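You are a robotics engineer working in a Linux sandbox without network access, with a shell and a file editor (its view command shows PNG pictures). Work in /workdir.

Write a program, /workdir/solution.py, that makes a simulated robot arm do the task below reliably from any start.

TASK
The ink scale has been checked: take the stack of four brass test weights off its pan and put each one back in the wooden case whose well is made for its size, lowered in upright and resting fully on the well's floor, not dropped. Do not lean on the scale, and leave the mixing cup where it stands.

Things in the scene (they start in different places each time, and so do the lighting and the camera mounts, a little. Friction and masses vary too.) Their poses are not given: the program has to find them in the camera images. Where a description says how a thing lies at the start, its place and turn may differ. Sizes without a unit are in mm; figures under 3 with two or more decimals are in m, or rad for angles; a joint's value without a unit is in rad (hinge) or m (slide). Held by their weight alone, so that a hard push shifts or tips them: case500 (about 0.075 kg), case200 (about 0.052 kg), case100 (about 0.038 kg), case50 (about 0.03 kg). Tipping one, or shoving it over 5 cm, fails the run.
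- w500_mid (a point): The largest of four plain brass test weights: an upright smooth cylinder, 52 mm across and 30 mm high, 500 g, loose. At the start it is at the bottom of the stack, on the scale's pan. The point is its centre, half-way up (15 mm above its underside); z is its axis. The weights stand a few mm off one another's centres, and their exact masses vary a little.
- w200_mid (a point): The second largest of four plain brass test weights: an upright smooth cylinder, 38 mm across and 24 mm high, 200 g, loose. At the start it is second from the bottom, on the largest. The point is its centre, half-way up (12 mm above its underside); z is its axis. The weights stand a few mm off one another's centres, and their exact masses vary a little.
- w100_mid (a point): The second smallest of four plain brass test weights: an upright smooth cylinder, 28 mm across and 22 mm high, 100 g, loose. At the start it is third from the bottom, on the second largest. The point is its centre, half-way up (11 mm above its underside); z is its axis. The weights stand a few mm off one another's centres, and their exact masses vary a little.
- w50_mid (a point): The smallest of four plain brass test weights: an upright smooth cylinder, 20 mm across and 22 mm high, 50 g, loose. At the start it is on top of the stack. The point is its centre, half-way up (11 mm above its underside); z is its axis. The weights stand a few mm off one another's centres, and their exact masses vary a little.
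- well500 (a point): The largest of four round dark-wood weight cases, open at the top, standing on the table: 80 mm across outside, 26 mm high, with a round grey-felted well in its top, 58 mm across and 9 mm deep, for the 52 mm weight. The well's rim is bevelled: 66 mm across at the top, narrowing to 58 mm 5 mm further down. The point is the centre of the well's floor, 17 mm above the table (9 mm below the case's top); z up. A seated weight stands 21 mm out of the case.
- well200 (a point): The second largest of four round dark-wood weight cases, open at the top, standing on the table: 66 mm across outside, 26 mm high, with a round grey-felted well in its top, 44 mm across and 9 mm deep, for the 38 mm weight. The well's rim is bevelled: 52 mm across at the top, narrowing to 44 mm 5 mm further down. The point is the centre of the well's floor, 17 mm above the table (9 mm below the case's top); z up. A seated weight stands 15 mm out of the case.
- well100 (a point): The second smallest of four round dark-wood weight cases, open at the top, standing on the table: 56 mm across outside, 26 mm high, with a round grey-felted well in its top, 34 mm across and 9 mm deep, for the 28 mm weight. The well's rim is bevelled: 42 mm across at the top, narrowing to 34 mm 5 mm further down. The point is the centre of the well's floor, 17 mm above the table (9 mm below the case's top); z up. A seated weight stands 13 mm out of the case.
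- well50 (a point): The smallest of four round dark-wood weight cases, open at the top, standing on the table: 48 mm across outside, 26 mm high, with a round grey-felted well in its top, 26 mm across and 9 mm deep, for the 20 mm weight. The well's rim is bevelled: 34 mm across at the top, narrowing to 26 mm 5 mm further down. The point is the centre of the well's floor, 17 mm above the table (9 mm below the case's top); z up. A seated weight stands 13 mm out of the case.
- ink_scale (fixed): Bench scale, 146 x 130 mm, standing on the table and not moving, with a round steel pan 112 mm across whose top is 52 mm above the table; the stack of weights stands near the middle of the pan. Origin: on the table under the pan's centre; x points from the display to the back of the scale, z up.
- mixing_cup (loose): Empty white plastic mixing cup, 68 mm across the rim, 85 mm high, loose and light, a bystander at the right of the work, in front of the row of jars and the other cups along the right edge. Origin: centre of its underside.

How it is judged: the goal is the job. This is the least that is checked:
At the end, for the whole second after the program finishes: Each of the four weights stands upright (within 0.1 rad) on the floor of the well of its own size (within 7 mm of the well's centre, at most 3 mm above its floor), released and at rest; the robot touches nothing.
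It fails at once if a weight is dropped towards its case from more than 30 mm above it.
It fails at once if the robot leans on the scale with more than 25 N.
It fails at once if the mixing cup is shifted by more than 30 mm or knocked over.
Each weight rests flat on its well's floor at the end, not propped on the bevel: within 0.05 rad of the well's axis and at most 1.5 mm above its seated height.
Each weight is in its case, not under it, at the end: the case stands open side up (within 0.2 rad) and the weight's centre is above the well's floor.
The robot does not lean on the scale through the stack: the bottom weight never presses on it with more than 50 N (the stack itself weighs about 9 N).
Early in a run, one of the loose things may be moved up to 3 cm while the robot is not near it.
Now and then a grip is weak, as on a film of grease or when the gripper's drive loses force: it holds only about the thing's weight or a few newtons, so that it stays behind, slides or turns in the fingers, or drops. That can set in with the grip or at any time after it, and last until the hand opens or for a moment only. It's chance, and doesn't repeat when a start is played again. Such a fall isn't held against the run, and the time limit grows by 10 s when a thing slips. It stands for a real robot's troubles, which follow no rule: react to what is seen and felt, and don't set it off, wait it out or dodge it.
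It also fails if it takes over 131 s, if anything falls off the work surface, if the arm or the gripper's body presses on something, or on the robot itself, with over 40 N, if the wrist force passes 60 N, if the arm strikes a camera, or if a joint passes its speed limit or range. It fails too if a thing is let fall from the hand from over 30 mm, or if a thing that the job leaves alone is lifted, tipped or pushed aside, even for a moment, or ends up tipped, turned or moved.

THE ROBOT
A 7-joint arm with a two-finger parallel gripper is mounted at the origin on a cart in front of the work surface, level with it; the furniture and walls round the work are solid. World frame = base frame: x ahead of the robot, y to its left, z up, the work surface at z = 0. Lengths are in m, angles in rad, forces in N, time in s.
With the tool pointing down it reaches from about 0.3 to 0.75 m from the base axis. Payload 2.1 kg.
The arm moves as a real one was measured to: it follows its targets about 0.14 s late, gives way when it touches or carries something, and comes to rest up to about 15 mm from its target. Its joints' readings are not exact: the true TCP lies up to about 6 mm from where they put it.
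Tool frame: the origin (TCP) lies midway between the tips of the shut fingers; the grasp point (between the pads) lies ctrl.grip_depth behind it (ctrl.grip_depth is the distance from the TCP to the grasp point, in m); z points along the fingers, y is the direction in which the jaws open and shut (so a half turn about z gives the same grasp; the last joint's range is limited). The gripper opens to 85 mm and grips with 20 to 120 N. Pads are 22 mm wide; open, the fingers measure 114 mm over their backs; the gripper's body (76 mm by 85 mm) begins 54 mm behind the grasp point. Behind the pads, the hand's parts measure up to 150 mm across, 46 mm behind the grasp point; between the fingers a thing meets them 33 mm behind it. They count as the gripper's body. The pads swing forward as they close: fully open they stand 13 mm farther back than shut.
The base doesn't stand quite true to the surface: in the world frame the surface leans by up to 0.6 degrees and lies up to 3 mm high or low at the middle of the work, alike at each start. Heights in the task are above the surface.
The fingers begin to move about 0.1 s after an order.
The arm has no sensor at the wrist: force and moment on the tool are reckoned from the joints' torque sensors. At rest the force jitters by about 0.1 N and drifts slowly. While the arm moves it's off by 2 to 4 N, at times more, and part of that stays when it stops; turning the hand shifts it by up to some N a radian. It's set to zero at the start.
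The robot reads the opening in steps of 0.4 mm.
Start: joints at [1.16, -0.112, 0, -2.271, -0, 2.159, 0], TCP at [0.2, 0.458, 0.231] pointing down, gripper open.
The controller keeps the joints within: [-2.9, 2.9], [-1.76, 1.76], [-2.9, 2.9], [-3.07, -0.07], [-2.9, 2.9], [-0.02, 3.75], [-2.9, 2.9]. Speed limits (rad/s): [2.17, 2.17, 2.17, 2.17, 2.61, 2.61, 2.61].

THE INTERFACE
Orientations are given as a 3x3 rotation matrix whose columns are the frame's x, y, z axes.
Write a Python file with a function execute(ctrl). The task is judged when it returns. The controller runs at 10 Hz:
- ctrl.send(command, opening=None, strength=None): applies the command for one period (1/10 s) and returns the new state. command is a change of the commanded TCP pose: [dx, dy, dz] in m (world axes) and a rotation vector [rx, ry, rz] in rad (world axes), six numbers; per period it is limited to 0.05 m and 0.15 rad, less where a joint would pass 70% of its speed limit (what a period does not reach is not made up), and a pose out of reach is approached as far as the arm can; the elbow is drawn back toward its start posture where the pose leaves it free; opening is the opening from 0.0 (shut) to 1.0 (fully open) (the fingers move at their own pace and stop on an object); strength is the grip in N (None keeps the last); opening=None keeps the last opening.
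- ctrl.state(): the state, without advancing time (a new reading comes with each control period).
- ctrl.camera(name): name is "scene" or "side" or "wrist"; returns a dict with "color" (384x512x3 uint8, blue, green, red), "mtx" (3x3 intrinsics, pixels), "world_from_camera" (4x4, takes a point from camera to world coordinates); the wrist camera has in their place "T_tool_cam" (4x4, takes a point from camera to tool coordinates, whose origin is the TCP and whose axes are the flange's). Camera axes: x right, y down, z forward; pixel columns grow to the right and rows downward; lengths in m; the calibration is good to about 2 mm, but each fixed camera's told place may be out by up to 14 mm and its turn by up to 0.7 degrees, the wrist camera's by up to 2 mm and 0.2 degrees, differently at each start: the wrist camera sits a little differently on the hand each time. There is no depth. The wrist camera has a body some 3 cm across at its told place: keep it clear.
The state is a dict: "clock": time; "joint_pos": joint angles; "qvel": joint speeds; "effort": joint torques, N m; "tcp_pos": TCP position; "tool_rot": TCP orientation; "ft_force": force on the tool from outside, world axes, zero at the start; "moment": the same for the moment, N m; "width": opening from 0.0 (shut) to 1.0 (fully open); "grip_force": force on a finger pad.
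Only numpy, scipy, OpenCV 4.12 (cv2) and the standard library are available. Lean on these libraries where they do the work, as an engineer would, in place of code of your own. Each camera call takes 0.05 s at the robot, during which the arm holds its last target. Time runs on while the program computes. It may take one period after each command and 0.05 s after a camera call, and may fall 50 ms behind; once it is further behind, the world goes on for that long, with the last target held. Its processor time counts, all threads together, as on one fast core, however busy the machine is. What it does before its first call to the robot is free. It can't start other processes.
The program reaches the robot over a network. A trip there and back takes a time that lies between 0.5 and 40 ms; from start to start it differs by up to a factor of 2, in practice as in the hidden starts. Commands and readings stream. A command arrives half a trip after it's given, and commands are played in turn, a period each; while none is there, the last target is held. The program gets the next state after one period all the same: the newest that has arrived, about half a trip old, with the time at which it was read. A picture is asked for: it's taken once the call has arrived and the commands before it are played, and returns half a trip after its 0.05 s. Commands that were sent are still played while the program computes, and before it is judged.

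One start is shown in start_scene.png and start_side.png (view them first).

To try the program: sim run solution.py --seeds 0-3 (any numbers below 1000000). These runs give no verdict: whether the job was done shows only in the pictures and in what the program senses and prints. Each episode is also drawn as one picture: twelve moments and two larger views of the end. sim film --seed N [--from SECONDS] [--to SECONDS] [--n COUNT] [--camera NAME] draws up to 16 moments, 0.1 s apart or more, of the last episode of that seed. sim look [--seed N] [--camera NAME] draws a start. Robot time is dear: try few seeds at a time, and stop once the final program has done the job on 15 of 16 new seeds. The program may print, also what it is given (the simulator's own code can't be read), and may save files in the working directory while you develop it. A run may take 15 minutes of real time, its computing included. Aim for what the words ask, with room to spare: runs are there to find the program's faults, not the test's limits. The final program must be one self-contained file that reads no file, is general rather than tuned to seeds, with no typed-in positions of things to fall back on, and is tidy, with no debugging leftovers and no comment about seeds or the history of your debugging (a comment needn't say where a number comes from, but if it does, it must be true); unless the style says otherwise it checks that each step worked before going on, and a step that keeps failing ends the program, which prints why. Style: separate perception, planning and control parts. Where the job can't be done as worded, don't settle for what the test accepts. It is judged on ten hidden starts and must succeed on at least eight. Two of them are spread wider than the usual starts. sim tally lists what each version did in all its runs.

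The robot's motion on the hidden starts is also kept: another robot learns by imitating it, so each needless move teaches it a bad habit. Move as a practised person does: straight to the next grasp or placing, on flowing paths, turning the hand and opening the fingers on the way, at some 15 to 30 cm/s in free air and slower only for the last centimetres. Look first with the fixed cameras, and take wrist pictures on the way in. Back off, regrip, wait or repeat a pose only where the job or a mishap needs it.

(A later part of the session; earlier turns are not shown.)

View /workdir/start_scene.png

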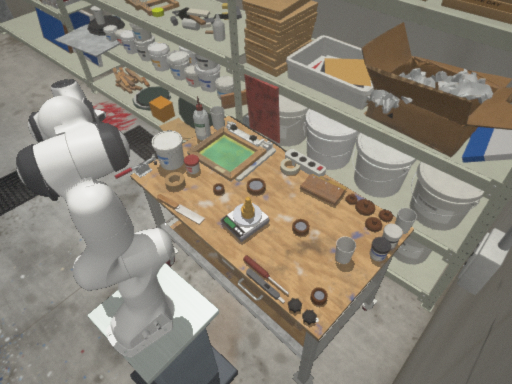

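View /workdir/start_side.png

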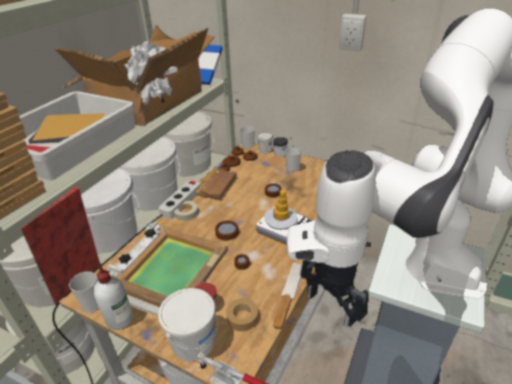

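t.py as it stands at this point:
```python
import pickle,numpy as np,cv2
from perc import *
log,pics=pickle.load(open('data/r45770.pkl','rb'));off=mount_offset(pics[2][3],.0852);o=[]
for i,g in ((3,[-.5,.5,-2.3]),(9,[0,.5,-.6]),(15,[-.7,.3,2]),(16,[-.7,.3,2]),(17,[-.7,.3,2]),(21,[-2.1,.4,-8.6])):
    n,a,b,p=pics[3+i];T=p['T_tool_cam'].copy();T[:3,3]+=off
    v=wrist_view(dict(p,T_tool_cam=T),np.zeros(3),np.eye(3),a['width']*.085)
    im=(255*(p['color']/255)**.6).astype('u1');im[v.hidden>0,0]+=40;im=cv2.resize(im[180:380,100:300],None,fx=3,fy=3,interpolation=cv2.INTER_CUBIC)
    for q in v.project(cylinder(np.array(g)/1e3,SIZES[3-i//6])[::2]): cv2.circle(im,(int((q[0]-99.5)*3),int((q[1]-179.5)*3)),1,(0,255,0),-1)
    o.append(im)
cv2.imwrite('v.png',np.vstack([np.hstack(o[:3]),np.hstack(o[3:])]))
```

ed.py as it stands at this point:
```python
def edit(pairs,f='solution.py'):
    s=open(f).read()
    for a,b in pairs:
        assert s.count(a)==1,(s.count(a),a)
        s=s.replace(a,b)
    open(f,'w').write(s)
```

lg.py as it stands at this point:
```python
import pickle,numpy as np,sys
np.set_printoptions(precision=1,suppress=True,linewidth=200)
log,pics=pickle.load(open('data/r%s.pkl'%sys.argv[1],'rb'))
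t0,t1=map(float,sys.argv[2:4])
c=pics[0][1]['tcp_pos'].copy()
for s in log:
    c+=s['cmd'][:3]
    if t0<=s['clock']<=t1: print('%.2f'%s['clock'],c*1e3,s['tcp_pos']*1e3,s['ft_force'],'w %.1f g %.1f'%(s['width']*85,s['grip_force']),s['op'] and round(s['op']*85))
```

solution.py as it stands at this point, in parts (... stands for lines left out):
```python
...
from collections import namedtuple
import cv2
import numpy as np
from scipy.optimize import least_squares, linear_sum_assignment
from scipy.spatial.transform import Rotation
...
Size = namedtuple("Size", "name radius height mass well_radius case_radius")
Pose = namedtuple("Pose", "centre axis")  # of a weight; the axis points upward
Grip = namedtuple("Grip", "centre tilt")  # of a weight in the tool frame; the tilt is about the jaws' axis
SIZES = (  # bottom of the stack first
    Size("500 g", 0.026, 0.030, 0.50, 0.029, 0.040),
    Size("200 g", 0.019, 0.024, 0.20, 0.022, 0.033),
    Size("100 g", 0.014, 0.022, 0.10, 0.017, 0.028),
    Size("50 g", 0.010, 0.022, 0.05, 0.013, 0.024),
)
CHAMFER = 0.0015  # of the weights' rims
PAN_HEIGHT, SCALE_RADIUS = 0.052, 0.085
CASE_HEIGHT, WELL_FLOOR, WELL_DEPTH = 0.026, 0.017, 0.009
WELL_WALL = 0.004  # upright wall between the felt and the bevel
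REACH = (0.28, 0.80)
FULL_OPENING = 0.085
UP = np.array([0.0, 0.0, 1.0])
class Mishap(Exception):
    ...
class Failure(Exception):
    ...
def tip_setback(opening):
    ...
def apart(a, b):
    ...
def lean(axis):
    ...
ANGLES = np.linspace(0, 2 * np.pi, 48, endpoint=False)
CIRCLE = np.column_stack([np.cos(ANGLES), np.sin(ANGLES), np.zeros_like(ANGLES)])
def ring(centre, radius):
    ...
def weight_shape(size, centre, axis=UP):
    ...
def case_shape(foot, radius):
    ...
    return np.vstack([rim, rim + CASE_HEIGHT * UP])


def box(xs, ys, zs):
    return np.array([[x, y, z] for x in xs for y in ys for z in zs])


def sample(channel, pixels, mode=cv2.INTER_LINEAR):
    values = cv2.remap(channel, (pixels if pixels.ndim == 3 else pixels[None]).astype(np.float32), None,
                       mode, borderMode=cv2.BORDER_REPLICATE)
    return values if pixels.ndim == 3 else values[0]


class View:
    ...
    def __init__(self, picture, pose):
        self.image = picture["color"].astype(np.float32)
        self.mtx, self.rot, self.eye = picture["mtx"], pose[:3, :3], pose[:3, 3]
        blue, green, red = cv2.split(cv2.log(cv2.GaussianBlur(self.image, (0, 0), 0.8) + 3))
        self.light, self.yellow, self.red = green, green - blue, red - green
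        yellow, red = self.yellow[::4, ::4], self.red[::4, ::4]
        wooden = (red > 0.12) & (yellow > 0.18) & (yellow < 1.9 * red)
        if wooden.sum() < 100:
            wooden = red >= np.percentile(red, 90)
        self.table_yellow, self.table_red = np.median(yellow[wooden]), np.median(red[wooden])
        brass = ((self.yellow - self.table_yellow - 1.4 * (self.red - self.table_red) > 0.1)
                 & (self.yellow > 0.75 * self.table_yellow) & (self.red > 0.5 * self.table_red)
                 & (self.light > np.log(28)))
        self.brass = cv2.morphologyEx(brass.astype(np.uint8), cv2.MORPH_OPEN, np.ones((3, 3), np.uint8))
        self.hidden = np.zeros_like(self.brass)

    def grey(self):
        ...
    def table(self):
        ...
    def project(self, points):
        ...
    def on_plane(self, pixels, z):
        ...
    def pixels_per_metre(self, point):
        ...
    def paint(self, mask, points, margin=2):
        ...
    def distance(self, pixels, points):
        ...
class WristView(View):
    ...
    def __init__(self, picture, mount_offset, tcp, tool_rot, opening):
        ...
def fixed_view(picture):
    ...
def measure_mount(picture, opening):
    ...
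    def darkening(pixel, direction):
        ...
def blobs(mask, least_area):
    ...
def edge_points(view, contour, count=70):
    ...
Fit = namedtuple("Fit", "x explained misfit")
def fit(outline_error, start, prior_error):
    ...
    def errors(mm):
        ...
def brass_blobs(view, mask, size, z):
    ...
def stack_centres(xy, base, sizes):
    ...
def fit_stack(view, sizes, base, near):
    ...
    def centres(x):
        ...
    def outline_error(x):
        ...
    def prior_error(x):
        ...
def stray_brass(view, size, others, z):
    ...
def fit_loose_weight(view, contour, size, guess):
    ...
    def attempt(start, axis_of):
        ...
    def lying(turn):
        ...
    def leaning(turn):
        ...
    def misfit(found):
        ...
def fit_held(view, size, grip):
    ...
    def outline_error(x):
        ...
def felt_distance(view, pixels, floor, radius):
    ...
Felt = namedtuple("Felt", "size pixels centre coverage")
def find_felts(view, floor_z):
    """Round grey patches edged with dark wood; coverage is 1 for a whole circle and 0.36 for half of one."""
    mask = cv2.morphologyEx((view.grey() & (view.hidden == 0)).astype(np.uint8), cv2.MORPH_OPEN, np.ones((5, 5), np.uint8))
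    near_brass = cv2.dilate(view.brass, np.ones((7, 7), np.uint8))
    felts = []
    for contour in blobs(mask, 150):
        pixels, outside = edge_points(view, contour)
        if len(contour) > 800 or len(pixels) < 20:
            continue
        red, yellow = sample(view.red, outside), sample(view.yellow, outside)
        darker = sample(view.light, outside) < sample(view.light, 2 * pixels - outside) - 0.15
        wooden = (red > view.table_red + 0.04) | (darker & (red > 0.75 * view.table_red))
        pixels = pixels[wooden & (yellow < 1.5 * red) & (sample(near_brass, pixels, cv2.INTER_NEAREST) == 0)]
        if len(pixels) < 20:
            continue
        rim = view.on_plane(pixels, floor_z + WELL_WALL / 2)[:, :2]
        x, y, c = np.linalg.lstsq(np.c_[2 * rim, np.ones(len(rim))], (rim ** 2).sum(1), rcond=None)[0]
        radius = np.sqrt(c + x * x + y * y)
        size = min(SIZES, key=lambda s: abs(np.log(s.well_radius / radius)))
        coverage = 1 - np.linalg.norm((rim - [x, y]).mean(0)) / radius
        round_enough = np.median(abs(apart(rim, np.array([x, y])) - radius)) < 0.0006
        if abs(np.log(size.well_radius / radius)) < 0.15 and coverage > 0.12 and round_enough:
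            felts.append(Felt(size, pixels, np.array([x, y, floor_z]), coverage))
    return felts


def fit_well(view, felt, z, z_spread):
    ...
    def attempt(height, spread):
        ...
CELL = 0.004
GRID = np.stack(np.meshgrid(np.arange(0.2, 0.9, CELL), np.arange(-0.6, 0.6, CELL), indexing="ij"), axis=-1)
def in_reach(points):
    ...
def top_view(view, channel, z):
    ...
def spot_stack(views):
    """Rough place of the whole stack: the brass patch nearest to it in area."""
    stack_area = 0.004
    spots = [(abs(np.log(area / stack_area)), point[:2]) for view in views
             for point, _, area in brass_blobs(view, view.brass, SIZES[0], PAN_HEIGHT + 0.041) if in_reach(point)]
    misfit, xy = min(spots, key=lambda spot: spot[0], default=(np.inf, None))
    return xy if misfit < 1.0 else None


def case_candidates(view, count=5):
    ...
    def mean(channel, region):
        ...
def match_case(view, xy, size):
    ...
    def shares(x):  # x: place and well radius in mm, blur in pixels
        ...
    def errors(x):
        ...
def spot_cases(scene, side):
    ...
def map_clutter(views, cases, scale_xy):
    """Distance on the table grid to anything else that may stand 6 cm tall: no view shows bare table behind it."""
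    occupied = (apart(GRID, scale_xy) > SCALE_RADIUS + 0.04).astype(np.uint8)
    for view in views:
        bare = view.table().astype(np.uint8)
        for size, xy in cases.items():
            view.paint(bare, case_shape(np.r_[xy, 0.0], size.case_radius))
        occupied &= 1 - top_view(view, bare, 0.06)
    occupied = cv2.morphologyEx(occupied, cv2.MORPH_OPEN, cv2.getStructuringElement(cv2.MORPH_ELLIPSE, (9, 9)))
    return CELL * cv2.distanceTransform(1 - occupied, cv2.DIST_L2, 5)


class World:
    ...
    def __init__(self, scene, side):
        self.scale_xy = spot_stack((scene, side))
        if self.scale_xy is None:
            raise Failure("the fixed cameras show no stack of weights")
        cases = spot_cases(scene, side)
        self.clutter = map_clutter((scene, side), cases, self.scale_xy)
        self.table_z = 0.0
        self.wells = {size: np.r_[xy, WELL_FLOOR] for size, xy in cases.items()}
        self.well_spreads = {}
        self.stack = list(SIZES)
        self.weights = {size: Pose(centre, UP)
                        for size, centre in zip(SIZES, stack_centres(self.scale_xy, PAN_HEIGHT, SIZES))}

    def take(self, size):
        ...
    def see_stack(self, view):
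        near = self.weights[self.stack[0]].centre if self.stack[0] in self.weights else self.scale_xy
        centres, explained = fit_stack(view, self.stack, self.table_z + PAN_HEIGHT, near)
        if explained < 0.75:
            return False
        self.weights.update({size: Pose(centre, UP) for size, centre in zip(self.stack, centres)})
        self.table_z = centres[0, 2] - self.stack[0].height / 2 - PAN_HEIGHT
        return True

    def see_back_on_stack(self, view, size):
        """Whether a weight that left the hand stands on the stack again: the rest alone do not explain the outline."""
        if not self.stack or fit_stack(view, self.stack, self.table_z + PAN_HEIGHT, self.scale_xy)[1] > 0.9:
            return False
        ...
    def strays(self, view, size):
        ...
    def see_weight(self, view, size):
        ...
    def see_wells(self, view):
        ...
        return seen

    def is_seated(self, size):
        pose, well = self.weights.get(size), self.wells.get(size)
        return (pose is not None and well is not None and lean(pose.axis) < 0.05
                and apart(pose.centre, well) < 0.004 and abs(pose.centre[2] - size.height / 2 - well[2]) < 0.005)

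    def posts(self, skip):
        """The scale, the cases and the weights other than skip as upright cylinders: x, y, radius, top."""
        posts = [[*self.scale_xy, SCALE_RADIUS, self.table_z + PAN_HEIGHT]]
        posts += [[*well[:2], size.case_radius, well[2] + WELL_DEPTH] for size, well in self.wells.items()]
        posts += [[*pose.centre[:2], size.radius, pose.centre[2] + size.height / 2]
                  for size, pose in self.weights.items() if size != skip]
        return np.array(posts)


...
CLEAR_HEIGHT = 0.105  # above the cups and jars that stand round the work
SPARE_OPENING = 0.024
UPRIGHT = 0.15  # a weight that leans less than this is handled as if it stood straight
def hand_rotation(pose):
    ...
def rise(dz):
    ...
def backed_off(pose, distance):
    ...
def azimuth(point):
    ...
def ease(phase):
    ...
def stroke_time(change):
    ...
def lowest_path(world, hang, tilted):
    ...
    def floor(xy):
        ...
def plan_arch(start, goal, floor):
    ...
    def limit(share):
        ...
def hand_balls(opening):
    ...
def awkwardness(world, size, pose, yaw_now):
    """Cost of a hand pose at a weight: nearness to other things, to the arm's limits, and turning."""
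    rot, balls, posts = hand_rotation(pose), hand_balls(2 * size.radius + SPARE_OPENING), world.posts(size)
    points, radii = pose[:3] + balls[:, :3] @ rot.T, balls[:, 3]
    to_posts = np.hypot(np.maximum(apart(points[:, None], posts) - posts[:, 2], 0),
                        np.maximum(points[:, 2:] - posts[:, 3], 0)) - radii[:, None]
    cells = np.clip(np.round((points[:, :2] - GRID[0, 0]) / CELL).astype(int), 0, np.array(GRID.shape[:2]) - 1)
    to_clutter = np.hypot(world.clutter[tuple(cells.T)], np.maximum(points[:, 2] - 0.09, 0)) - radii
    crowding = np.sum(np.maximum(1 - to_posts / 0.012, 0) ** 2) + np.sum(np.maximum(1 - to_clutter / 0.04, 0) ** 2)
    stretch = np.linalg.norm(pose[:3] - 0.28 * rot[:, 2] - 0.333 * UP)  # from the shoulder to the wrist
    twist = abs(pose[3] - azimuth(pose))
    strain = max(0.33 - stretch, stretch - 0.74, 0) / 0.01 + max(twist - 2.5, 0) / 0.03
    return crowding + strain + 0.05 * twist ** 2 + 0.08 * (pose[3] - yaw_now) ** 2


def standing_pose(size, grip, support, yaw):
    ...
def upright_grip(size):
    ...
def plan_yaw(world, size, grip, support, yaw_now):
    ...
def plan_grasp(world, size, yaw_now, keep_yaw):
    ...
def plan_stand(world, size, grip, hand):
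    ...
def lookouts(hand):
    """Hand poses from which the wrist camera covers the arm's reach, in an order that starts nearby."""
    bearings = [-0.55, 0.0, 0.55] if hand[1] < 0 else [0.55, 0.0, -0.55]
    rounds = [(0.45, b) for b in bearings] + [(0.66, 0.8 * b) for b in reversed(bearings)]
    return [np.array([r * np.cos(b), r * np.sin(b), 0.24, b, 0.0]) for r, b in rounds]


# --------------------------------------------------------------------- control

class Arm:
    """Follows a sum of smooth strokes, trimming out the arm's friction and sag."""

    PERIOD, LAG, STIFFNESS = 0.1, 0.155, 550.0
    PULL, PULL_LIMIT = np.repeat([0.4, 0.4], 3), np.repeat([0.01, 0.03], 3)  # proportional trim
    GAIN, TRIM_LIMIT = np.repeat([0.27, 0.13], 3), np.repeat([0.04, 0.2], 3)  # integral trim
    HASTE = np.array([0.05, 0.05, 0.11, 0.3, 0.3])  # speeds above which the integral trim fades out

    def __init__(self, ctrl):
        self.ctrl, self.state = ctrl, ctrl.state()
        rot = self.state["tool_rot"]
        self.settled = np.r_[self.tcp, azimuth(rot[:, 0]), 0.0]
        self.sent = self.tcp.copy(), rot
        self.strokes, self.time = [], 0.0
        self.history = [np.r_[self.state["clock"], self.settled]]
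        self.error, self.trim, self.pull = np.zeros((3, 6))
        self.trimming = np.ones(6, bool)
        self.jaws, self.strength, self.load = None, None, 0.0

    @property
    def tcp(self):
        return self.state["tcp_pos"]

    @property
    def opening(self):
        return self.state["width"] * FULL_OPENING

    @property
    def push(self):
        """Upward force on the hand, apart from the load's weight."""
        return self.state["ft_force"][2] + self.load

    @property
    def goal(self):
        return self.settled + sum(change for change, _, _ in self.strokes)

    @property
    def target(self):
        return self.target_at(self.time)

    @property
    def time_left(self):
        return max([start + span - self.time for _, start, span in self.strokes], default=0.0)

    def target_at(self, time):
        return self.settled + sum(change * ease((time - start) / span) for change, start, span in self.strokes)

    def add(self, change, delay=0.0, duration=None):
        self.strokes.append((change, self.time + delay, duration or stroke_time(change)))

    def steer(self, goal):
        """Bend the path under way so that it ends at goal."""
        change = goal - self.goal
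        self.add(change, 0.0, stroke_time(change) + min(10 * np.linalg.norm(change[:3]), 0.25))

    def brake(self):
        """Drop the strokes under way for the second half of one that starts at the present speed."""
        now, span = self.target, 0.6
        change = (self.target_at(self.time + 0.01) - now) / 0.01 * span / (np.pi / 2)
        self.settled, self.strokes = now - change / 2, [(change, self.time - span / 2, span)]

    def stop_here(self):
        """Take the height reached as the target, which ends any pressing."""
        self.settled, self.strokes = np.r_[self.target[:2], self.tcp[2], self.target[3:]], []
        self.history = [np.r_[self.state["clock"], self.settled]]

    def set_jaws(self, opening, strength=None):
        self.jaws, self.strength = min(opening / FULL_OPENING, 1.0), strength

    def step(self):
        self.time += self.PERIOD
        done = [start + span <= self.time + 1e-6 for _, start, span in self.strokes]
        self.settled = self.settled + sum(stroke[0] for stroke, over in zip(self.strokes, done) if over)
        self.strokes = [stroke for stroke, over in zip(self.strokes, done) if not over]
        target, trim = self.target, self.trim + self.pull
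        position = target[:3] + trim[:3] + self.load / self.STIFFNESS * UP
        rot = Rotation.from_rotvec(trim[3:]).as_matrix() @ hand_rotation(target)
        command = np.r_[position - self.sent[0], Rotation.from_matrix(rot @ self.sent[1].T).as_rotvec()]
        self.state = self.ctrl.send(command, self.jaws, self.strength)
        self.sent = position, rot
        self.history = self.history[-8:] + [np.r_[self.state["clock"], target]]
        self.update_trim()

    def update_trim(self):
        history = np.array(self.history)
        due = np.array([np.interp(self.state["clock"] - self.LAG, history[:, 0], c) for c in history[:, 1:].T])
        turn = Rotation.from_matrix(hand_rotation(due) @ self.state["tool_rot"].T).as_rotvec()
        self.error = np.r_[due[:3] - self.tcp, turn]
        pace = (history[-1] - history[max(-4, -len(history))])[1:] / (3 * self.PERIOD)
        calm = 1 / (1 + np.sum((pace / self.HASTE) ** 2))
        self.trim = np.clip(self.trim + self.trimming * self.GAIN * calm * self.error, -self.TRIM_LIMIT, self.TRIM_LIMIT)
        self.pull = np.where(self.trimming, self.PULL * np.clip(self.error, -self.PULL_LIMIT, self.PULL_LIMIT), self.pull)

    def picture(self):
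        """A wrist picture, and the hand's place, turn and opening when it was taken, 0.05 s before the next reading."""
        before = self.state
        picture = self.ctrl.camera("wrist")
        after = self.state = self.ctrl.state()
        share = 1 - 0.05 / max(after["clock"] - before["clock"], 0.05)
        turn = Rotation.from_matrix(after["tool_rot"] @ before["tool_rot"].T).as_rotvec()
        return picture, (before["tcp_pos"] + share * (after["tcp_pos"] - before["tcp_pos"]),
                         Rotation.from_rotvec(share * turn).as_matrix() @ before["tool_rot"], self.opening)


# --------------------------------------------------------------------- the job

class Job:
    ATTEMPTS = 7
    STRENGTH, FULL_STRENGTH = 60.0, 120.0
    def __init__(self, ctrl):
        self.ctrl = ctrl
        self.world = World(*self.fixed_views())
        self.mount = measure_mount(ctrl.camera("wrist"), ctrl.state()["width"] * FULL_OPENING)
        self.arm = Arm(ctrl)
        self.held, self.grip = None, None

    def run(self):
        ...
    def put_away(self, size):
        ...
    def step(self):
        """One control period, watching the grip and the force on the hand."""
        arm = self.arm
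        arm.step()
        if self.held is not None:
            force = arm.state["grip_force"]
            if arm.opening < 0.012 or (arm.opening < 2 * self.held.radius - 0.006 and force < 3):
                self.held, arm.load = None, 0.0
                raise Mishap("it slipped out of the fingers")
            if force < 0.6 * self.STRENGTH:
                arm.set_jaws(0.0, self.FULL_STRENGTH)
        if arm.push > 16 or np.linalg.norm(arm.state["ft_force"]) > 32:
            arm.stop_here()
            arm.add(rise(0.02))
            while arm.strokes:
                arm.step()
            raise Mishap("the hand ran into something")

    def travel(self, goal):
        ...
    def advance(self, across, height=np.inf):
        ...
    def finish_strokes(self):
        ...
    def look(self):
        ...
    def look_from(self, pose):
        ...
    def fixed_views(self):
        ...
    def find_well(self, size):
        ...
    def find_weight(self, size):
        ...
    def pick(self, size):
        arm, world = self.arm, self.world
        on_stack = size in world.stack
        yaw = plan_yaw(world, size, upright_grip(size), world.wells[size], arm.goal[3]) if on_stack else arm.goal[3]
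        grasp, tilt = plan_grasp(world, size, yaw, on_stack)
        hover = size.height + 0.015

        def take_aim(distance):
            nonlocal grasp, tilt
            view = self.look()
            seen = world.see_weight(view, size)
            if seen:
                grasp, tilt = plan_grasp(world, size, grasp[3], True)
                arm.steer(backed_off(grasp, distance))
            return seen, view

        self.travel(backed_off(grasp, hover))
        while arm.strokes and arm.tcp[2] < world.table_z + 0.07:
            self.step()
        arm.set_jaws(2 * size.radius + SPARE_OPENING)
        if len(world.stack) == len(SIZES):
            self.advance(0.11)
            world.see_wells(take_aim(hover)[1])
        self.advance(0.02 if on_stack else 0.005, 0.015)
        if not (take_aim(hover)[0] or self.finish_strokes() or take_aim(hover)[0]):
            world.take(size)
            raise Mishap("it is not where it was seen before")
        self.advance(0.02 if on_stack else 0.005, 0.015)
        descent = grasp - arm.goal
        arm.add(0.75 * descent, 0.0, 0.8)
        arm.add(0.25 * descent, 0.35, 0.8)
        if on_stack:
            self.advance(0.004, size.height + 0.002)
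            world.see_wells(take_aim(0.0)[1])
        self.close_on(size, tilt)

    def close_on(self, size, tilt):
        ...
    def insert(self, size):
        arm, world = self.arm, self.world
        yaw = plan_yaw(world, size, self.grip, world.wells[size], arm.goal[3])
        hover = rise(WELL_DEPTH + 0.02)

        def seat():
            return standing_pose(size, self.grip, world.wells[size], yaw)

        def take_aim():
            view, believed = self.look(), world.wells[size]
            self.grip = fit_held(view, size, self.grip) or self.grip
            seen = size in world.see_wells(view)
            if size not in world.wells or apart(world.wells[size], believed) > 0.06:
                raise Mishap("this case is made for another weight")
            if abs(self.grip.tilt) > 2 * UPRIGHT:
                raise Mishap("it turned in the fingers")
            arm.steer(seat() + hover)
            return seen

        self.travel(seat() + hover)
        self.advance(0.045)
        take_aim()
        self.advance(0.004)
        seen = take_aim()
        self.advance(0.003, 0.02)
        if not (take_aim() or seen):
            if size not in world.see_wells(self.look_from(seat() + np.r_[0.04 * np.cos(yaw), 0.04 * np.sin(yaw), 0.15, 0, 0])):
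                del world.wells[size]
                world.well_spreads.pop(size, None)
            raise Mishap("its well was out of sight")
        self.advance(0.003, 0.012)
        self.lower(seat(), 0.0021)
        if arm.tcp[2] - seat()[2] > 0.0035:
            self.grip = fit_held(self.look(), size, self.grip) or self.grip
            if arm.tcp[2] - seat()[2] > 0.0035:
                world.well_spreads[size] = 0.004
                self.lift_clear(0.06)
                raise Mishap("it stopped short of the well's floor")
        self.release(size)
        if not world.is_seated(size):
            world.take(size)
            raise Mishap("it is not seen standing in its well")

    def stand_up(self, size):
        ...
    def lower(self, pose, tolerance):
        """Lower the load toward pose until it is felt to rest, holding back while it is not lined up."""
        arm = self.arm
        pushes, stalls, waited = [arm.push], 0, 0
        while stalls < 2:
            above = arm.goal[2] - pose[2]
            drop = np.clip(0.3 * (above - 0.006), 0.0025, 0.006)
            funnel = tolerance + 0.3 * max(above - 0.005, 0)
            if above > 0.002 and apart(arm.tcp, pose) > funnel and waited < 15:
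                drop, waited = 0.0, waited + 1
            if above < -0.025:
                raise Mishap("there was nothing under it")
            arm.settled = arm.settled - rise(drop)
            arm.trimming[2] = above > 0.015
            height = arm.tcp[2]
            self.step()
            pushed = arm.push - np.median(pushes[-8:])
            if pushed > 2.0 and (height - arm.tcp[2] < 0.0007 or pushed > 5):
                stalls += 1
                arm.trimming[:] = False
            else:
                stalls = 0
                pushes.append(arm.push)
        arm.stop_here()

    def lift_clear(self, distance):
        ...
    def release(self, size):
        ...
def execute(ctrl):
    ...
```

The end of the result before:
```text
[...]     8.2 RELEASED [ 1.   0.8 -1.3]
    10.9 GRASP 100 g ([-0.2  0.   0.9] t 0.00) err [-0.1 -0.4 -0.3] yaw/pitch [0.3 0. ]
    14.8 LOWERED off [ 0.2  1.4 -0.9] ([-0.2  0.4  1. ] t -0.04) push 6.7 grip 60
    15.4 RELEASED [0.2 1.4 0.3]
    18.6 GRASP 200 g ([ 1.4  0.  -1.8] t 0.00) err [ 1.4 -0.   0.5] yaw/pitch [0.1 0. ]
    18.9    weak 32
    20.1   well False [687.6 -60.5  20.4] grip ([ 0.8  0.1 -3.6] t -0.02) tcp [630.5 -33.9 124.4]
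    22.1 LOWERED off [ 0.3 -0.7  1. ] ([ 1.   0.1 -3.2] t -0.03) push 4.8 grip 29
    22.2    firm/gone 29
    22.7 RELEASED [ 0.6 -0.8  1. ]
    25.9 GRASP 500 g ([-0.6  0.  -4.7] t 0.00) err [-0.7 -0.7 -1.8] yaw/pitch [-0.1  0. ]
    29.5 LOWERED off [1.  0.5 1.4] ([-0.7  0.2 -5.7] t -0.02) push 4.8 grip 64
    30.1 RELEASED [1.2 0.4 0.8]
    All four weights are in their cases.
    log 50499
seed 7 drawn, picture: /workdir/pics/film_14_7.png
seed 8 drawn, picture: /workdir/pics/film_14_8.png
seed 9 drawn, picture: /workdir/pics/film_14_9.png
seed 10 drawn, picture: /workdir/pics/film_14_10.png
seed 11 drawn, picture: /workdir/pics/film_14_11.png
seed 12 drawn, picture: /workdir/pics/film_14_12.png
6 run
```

```bash
cd /workdir; python3 lg.py 75546 26 29.5; cat > t.py <<'E'
import pickle,numpy as np,cv2
import solution as S; from solution import *
np.set_printoptions(precision=1,suppress=True,linewidth=200)
tiles=[]
for key,t0,t1 in (('81492',5,7),('81492',21,22.4),('79432',12.5,13.5),('79432',21.5,22.8),('73748',3.4,3.7)):
    log,pics=pickle.load(open('data/r%s.pkl'%key,'rb'));off=measure_mount(pics[2][3],.0852)
    for n,a,b,p in pics:
        if t0<a['clock']<t1:
            v=WristView(p,off,a['tcp_pos'],a['tool_rot'],a['width']*.085)
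            im=cv2.resize((255*(p['color'][110:330,110:330]/255)**.7).astype('u1'),None,fx=2,fy=2,interpolation=cv2.INTER_CUBIC)
            mask=cv2.morphologyEx((v.grey() & (v.hidden == 0)).astype(np.uint8), cv2.MORPH_OPEN, np.ones((5, 5), np.uint8))
            for m,col in ((mask,(0,255,0)),(v.brass,(0,0,255))):
              for c in blobs(m,60):
                for q in edge_points(v,c)[0]: cv2.circle(im,(int((q[0]-109.5)*2),int((q[1]-109.5)*2)),1,col,-1)
            print(key,'%.1f'%a['clock'],[(f.size.name,len(f.pixels),round(f.coverage,2),fit_well(v,f,.02,.004)) for f in find_felts(v,.02)],v.table_red,v.table_yellow)
            tiles.append(cv2.putText(im,'%s %.1f'%(key,a['clock']),(5,15),0,.5,(0,0,255)))
while len(tiles)%4: tiles.append(tiles[0]*0)
cv2.imwrite('v.png',np.vstack([np.hstack(tiles[i:i+4]) for i in range(0,len(tiles),4)]))
E
python3 t.py
```

View /workdir/v.png

```text
26.07 [487.8  31.9 138.6] [484.8  52.5 116.5] [-3.3 11.1 -4.8] w 49.8 g 64.1 0.0
26.18 [493.4  11.5 136.4] [486.9  37.9 124.7] [-1.4 12.3 -4.8] w 49.8 g 64.1 0.0
26.27 [500.8 -11.7 134.3] [489.1  19.  126.5] [-0.9 12.  -5.4] w 49.8 g 64.1 0.0
26.38 [509.1 -36.7 133.6] [491.8  -3.9 126.6] [-2.5 11.5 -5.1] w 49.8 g 64.1 0.0
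26.48 [518.  -62.5 133.5] [496.7 -29.  126.5] [-1.2 11.2 -5.4] w 49.8 g 64.1 0.0
26.57 [526.4 -88.8 133.5] [503.7 -54.8 126.5] [-2.2 11.5 -5.8] w 49.8 g 64.1 0.0
26.68 [ 534.1 -115.1  133.5] [511.8 -80.8 126.4] [-1.6 11.1 -5.2] w 49.8 g 64.1 0.0
26.77 [ 541.1 -140.5  133.5] [ 519.9 -106.7  126.1] [-1.8 11.3 -4.9] w 49.8 g 64.1 0.0
26.88 [ 547.5 -164.2  133.6] [ 527.4 -132.1  125.7] [-1.8 10.9 -4.9] w 49.8 g 64.1 0.0
26.98 [ 553.4 -185.2  133.8] [ 534.1 -156.2  125.1] [-2.6 11.3 -5.6] w 49.8 g 64.1 0.0
27.07 [ 558.5 -202.9  134. ] [ 540.2 -178.1  124.7] [-1.2  9.3 -5.4] w 49.8 g 64.1 0.0
27.23 [ 562.7 -216.8  133. ] [ 547.9 -203.1  123.7] [-1.1 10.1 -4.8] w 49.8 g 64.1 0.0
27.32 [ 565.8 -227.6  125.7] [ 552.  -213.6  122.4] [-1.7 12.  -4.5] w 49.8 g 64.1 0.0
27.43 [ 567.  -232.4  112.9] [ 555.4 -222.3  118.7] [-1.2 11.  -4.1] w 49.8 g 64.1 0.0
27.57 [ 567.4 -233.6   97.7] [ 555.6 -230.2  106.3] [-1.6  9.3 -3.4] w 49.8 g 64.1 0.0
27.68 [ 569.6 -234.7   81.9] [ 556.  -232.2   94.8] [-1.5 10.  -2.9] w 49.8 g 64.1 0.0
27.83 [ 570.6 -234.2   67. ] [ 557.2 -232.8   73.8] [-1.1  9.9 -3.7] w 49.8 g 64.1 0.0
27.93 [ 570.8 -234.1   59.8] [ 558.2 -232.1   61.8] [-1.9 10.7 -4.6] w 49.8 g 64.1 0.0
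28.03 [ 570.9 -234.5   57.1] [ 558.7 -231.4   51.9] [-0.6 10.2 -5.3] w 49.8 g 64.1 0.0
28.13 [ 571.4 -235.1   55.5] [ 559.  -231.5   45.7] [-2.1 10.2 -5.2] w 49.8 g 64.1 0.0
28.23 [ 572.  -235.6   53. ] [ 559.8 -232.3   43.2] [-2.3 10.3 -4.2] w 49.8 g 64.1 0.0
28.33 [ 572.3 -235.6   50.5] [ 560.7 -233.3   42.6] [-2.1 10.4 -4.6] w 49.8 g 64.1 0.0
28.43 [ 572.4 -235.3   48. ] [ 561.2 -233.8   42.1] [-2.2  9.7 -3.9] w 49.8 g 64.1 0.0
28.53 [ 572.5 -235.1   45.5] [ 561.4 -233.8   40.7] [-1.9 10.1 -4.2] w 49.8 g 64.1 0.0
28.63 [ 572.6 -235.1   43. ] [ 561.5 -233.4   38.5] [-2.9 10.5 -3.1] w 49.8 g 64.1 0.0
28.73 [ 572.8 -235.4   40.5] [ 561.5 -232.9   35.8] [-1.7 10.1 -4.7] w 49.8 g 64.1 0.0
28.83 [ 573.  -235.8   38. ] [ 561.6 -232.7   33. ] [-7.1 11.6 14.2] w 49.8 g 66.5 0.0
28.93 [ 573.2 -236.1   47.2] [ 562.7 -233.3   33.4] [-1.6  9.8 -4.9] w 49.8 g 64.1 0.0
29.03 [ 572.6 -236.    53.3] [ 563.9 -234.1   34.4] [-1.8 10.4 -5.3] w 49.8 g 64.1 0.0
29.13 [ 571.7 -235.6   60.1] [ 566.2 -235.4   36.3] [-2.6  9.7 -5.3] w 49.8 g 64.1 0.0
29.23 [ 570.  -234.7   64.3] [ 568.3 -236.3   38.9] [-2.1  9.6 -6.2] w 49.8 g 64.1 0.0
29.33 [ 567.9 -233.8   64.8] [ 568.9 -236.3   42.3] [-2.2 10.1 -6.5] w 49.8 g 64.1 0.0
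81492 5.9 [('50 g', 52, np.float64(0.4), (array([ 0.7, -0.3,  0. ]), np.float64(0.003097124985124551)))] 0.28207064 0.38174605
81492 6.7 [] 0.27184176 0.36217284
81492 6.7 [] 0.27185798 0.3620056
81492 21.5 [] 0.281255 0.38061655
81492 21.8 [] 0.28195238 0.37875676
81492 22.1 [] 0.27982116 0.37770486
79432 12.7 [('50 g', 30, np.float64(0.15), (array([ 0.6, -0.1,  0. ]), np.float64(0.0037989148620441605)))] 0.2955923 0.3799553
79432 13.1 [('50 g', 43, np.float64(0.24), (array([ 0.6, -0.1,  0. ]), np.float64(0.003501419781645433)))] 0.29710197 0.37928724
79432 13.3 [('50 g', 53, np.float64(0.22), (array([ 0.6, -0.1,  0. ]), np.float64(0.0034182857136287955)))] 0.29815555 0.37927437
79432 21.6 [] 0.29756427 0.3824042
79432 22.0 [('200 g', 42, np.float64(0.27), (array([0.5, 0.3, 0. ]), np.float64(0.003383982950442803)))] 0.29265857 0.3794284
79432 22.6 [] 0.29153156 0.37445736
73748 3.5 [] 0.28163838 0.3984685
```

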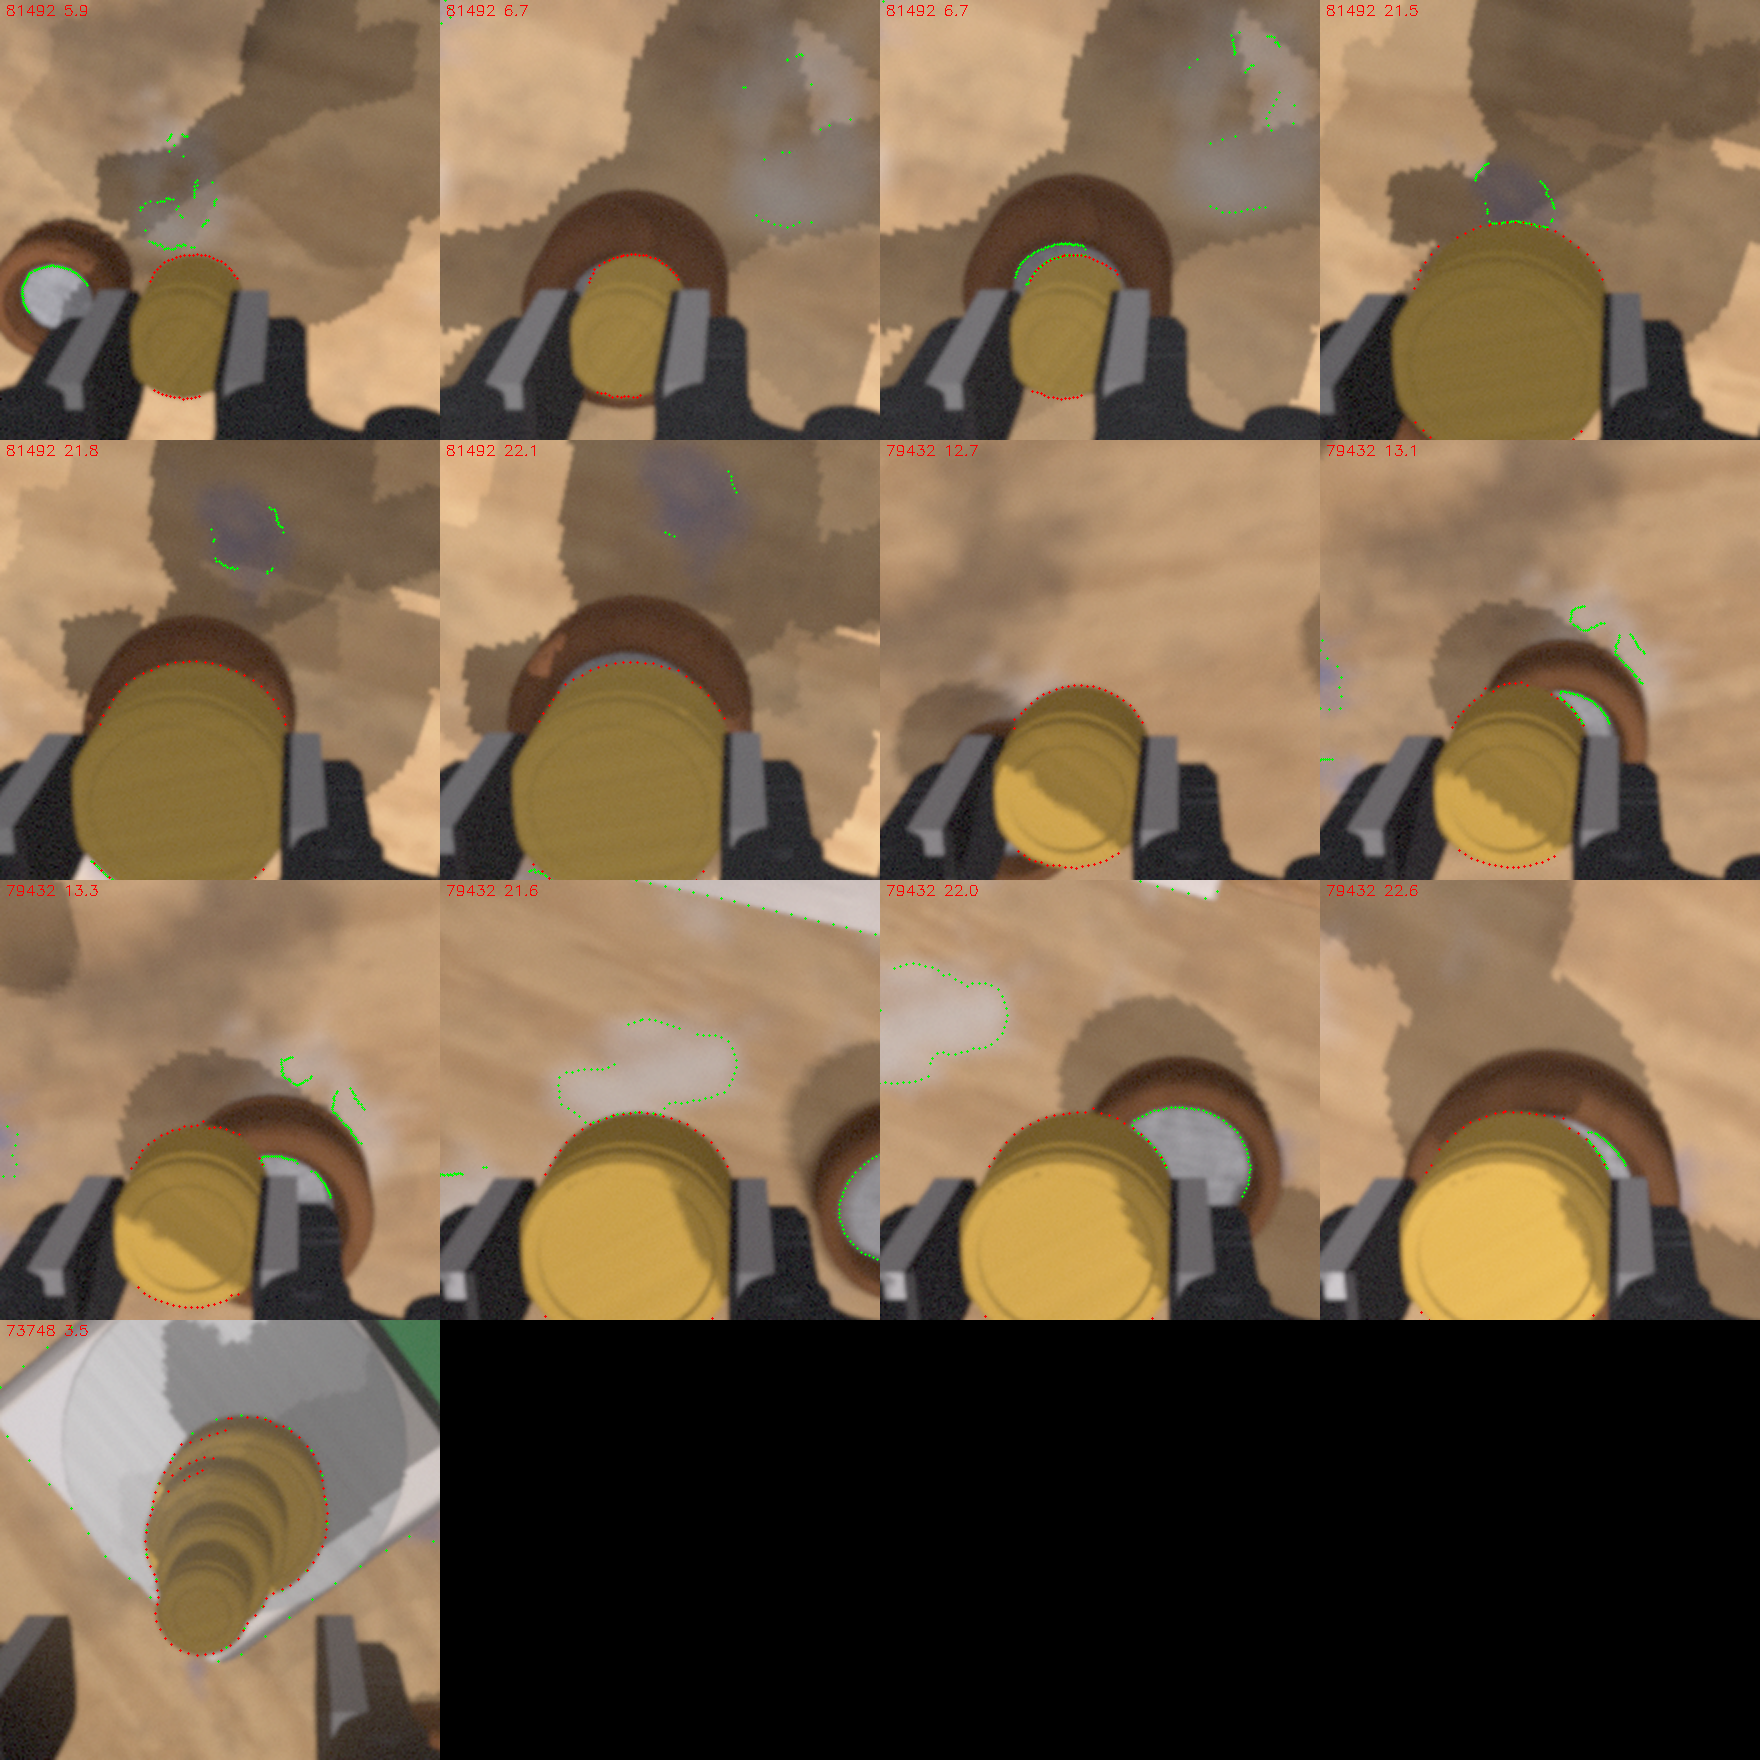

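```bash
cd /workdir; python3 - <<'E'
from ed import edit
edit([
("""        self.brass = cv2.morphologyEx(brass.astype(np.uint8), cv2.MORPH_OPEN, np.ones((3, 3), np.uint8))
""","""        brass = cv2.morphologyEx(brass.astype(np.uint8), cv2.MORPH_OPEN, disc(3))
        self.brass = cv2.morphologyEx(brass, cv2.MORPH_CLOSE, disc(9))
"""),
("def sample(channel","def disc(width):\n    return cv2.getStructuringElement(cv2.MORPH_ELLIPSE, (width, width))\n\n\ndef sample(channel"),
("cv2.MORPH_OPEN, np.ones((5, 5), np.uint8))","cv2.MORPH_OPEN, disc(5))"),
("cv2.dilate(view.brass, np.ones((7, 7), np.uint8))","cv2.dilate(view.brass, disc(7))"),
("cv2.getStructuringElement(cv2.MORPH_ELLIPSE, (9, 9)))","disc(9))"),
('''    """Rough place of the whole stack: the brass patch nearest to it in area."""
    stack_area = 0.004
    spots = [(abs(np.log(area / stack_area)), point[:2]) for view in views
             for point, _, area in brass_blobs(view, view.brass, SIZES[0], PAN_HEIGHT + 0.041) if in_reach(point)]
    misfit, xy = min(spots, key=lambda spot: spot[0], default=(np.inf, None))
    return xy if misfit < 1.0 else None
''','''    """Rough place of the whole stack: the largest brass patch in reach, from the first view that shows one."""
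    for view in views:
        spots = [blob for blob in brass_blobs(view, view.brass, SIZES[0], PAN_HEIGHT + 0.041)
                 if in_reach(blob[0]) and 0.002 < blob[2] < 0.009]
        if spots:
            return max(spots, key=lambda blob: blob[2])[0][:2]
    return None
'''),
("        self.table_z = 0.0\n","        self.table_z = 0.0\n        self.survey_error = None  # of the fixed cameras; known once the wrist camera has seen the stack\n"),
("""        self.table_z = centres[0, 2] - self.stack[0].height / 2 - PAN_HEIGHT
""","""        self.table_z = centres[0, 2] - self.stack[0].height / 2 - PAN_HEIGHT
        if self.survey_error is None:
            self.survey_error = self.scale_xy - centres[:, :2].mean(0)
            self.scale_xy = self.scale_xy - self.survey_error
            for size in self.wells.keys() - self.well_spreads.keys():
                self.wells[size] = self.wells[size] + np.r_[-self.survey_error, self.table_z]
"""),
("""    def posts(self, skip):""","""    def clutter_distance(self, points):
        xy = points[:, :2] + (0 if self.survey_error is None else self.survey_error)
        cells = np.clip(np.round((xy - GRID[0, 0]) / CELL).astype(int), 0, np.array(GRID.shape[:2]) - 1)
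        return self.clutter[tuple(cells.T)]

    def posts(self, skip):"""),
("""    cells = np.clip(np.round((points[:, :2] - GRID[0, 0]) / CELL).astype(int), 0, np.array(GRID.shape[:2]) - 1)
    to_clutter = np.hypot(world.clutter[tuple(cells.T)],""","""    to_clutter = np.hypot(world.clutter_distance(points),"""),
("    STRENGTH, FULL_STRENGTH = 60.0, 120.0","    STRENGTH = 60.0"),
("""            if force < 0.6 * self.STRENGTH:
                arm.set_jaws(0.0, self.FULL_STRENGTH)
        if arm.push > 16 or np.linalg.norm(arm.state["ft_force"]) > 32:
""","""        self.pressed = (self.pressed + 1) * (arm.push > 14 or np.linalg.norm(arm.state["ft_force"]) > 32)
        if self.pressed >= 2:
            self.pressed = 0
"""),
("        self.held, self.grip = None, None\n","        self.held, self.grip = None, None\n        self.pressed = 0  # periods in a row with too much force on the hand\n"),
("0.0025, 0.006)","0.0022, 0.006)"),
("if len(world.stack) == len(SIZES):","if world.survey_error is None:"),
("""        self.travel(seat() + hover)
        self.advance(0.045)
        take_aim()
        self.advance(0.004)
        seen = take_aim()
        self.advance(0.003, 0.02)
        if not (take_aim() or seen):
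            if size not in world.see_wells(self.look_from(seat() + np.r_[0.04 * np.cos(yaw), 0.04 * np.sin(yaw), 0.15, 0, 0])):
                del world.wells[size]
                world.well_spreads.pop(size, None)
            raise Mishap("its well was out of sight")
""","""        self.travel(aim())
        sightings = 0
        for across, height in ((0.05, np.inf), (0.012, np.inf), (0.012, 0.035)):
            self.advance(across, height)
            sightings += take_aim()
        if not sightings:
            if size not in world.see_wells(self.look_from(seat() + 0.045 * ahead + rise(0.12))):
                world.wells.pop(size, None)
                world.well_spreads.pop(size, None)
            raise Mishap("its well was out of sight")
"""),
("""        def take_aim():
            view, believed""","""        def aim():
            \"\"\"Until the well has been seen, aim a little beyond it, so that the weight does not hide it.\"\"\"
            return seat() + hover + (size not in world.well_spreads) * 0.008 * ahead

        def take_aim():
            view, believed"""),
("            arm.steer(seat() + hover)\n","            arm.steer(aim())\n"),
("        hover = rise(WELL_DEPTH + 0.02)\n","        hover, ahead = rise(WELL_DEPTH + 0.02), np.array([np.cos(yaw), np.sin(yaw), 0.0, 0.0, 0.0])\n"),
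])
E
cat > replay.py <<'E'
import pickle,numpy as np,cv2,glob,time
from solution import *
np.set_printoptions(precision=0,suppress=True,linewidth=200)
for f in sorted(glob.glob('data/r*.pkl')):
    log,pics=pickle.load(open(f,'rb'));off=measure_mount(pics[2][3],.0852)
    w=World(fixed_view(pics[0][3]),fixed_view(pics[1][3]));ex=[];first=None
    for n,a,b,p in pics[3:]:
        if n!='wrist':continue
        v=WristView(p,off,a['tcp_pos'],a['tool_rot'],a['width']*.085)
        if a['clock']<4.3:
            ex.append('%.2f'%fit_stack(v,SIZES,.052,w.scale_xy)[1]);w.see_stack(v)
            first=first or dict(w.wells)
        w.see_wells(v)
    print(f,ex,w.survey_error*1e3,[(w.wells[s]-first[s])*1e3 for s in SIZES if s in first])
E
python3 replay.py
```

```text
data/r45609.pkl ['1.00'] [ 3. 16.] [array([-22., -11.,   4.]), array([ 2., -0.,  1.]), array([-0., -2.,  2.]), array([-4., -3.,  4.])]
data/r45770.pkl ['1.00', '0.90', '0.99'] [-2.  2.] [array([ -7., -20.,   0.]), array([ 1., -5.,  3.]), array([-2., -6.,  2.]), array([-5., -9.,  3.])]
data/r50499.pkl ['1.00', '1.00', '1.00'] [ -4. -12.] [array([ -6., -10.,   2.]), array([15., -3.,  1.]), array([ -6., -12.,   3.]), array([ -3., -20.,   1.])]
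data/r54663.pkl ['1.00', '1.00'] [-11.   1.] [array([-9., -4.,  5.]), array([ 17., -16.,   3.]), array([1., 5., 2.]), array([0., 0., 0.])]
data/r60408.pkl ['1.00', '1.00', '1.00'] [-10.  -1.] [array([-21.,   3.,  -0.]), array([-3., -4.,  3.]), array([-4., -3.,  0.]), array([-4., -6.,  3.])]
data/r72594.pkl ['1.00', '0.84', '1.00'] [-13.  18.] [array([-5., -0.,  1.]), array([-15.,  -5.,   7.]), array([ 1., 20.,  3.]), array([-4.,  2.,  1.])]
data/r73748.pkl ['0.77', '0.88', '0.93'] [-7. 17.] [array([  2., -10., -15.]), array([-14.,  16., -14.]), array([ -3.,  -1., -11.]), array([ -3.,  -4., -11.])]
data/r75546.pkl ['1.00', '1.00', '1.00'] [11. -8.] [array([14., -2.,  4.]), array([-6., -7.,  7.]), array([ 1., -2.,  2.]), array([3., 1., 2.])]
data/r78662.pkl ['1.00', '0.98', '1.00'] [ 2. 14.] [array([-7., -6.,  4.]), array([-7., -6.,  6.]), array([-6., -5.,  8.]), array([-21.,   7.,   8.])]
data/r79432.pkl ['0.91', '0.98', '0.96'] [-29.  -7.] [array([ -5., -27.,  12.]), array([-7.,  4.,  7.]), array([-5., -4., 10.]), array([-15.,  -4.,   9.])]
data/r81492.pkl ['0.98', '1.00', '0.99'] [-15.   1.] [array([-3., -8.,  5.]), array([-1., -3.,  3.]), array([-4., -3.,  2.]), array([23.,  3.,  5.])]
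```

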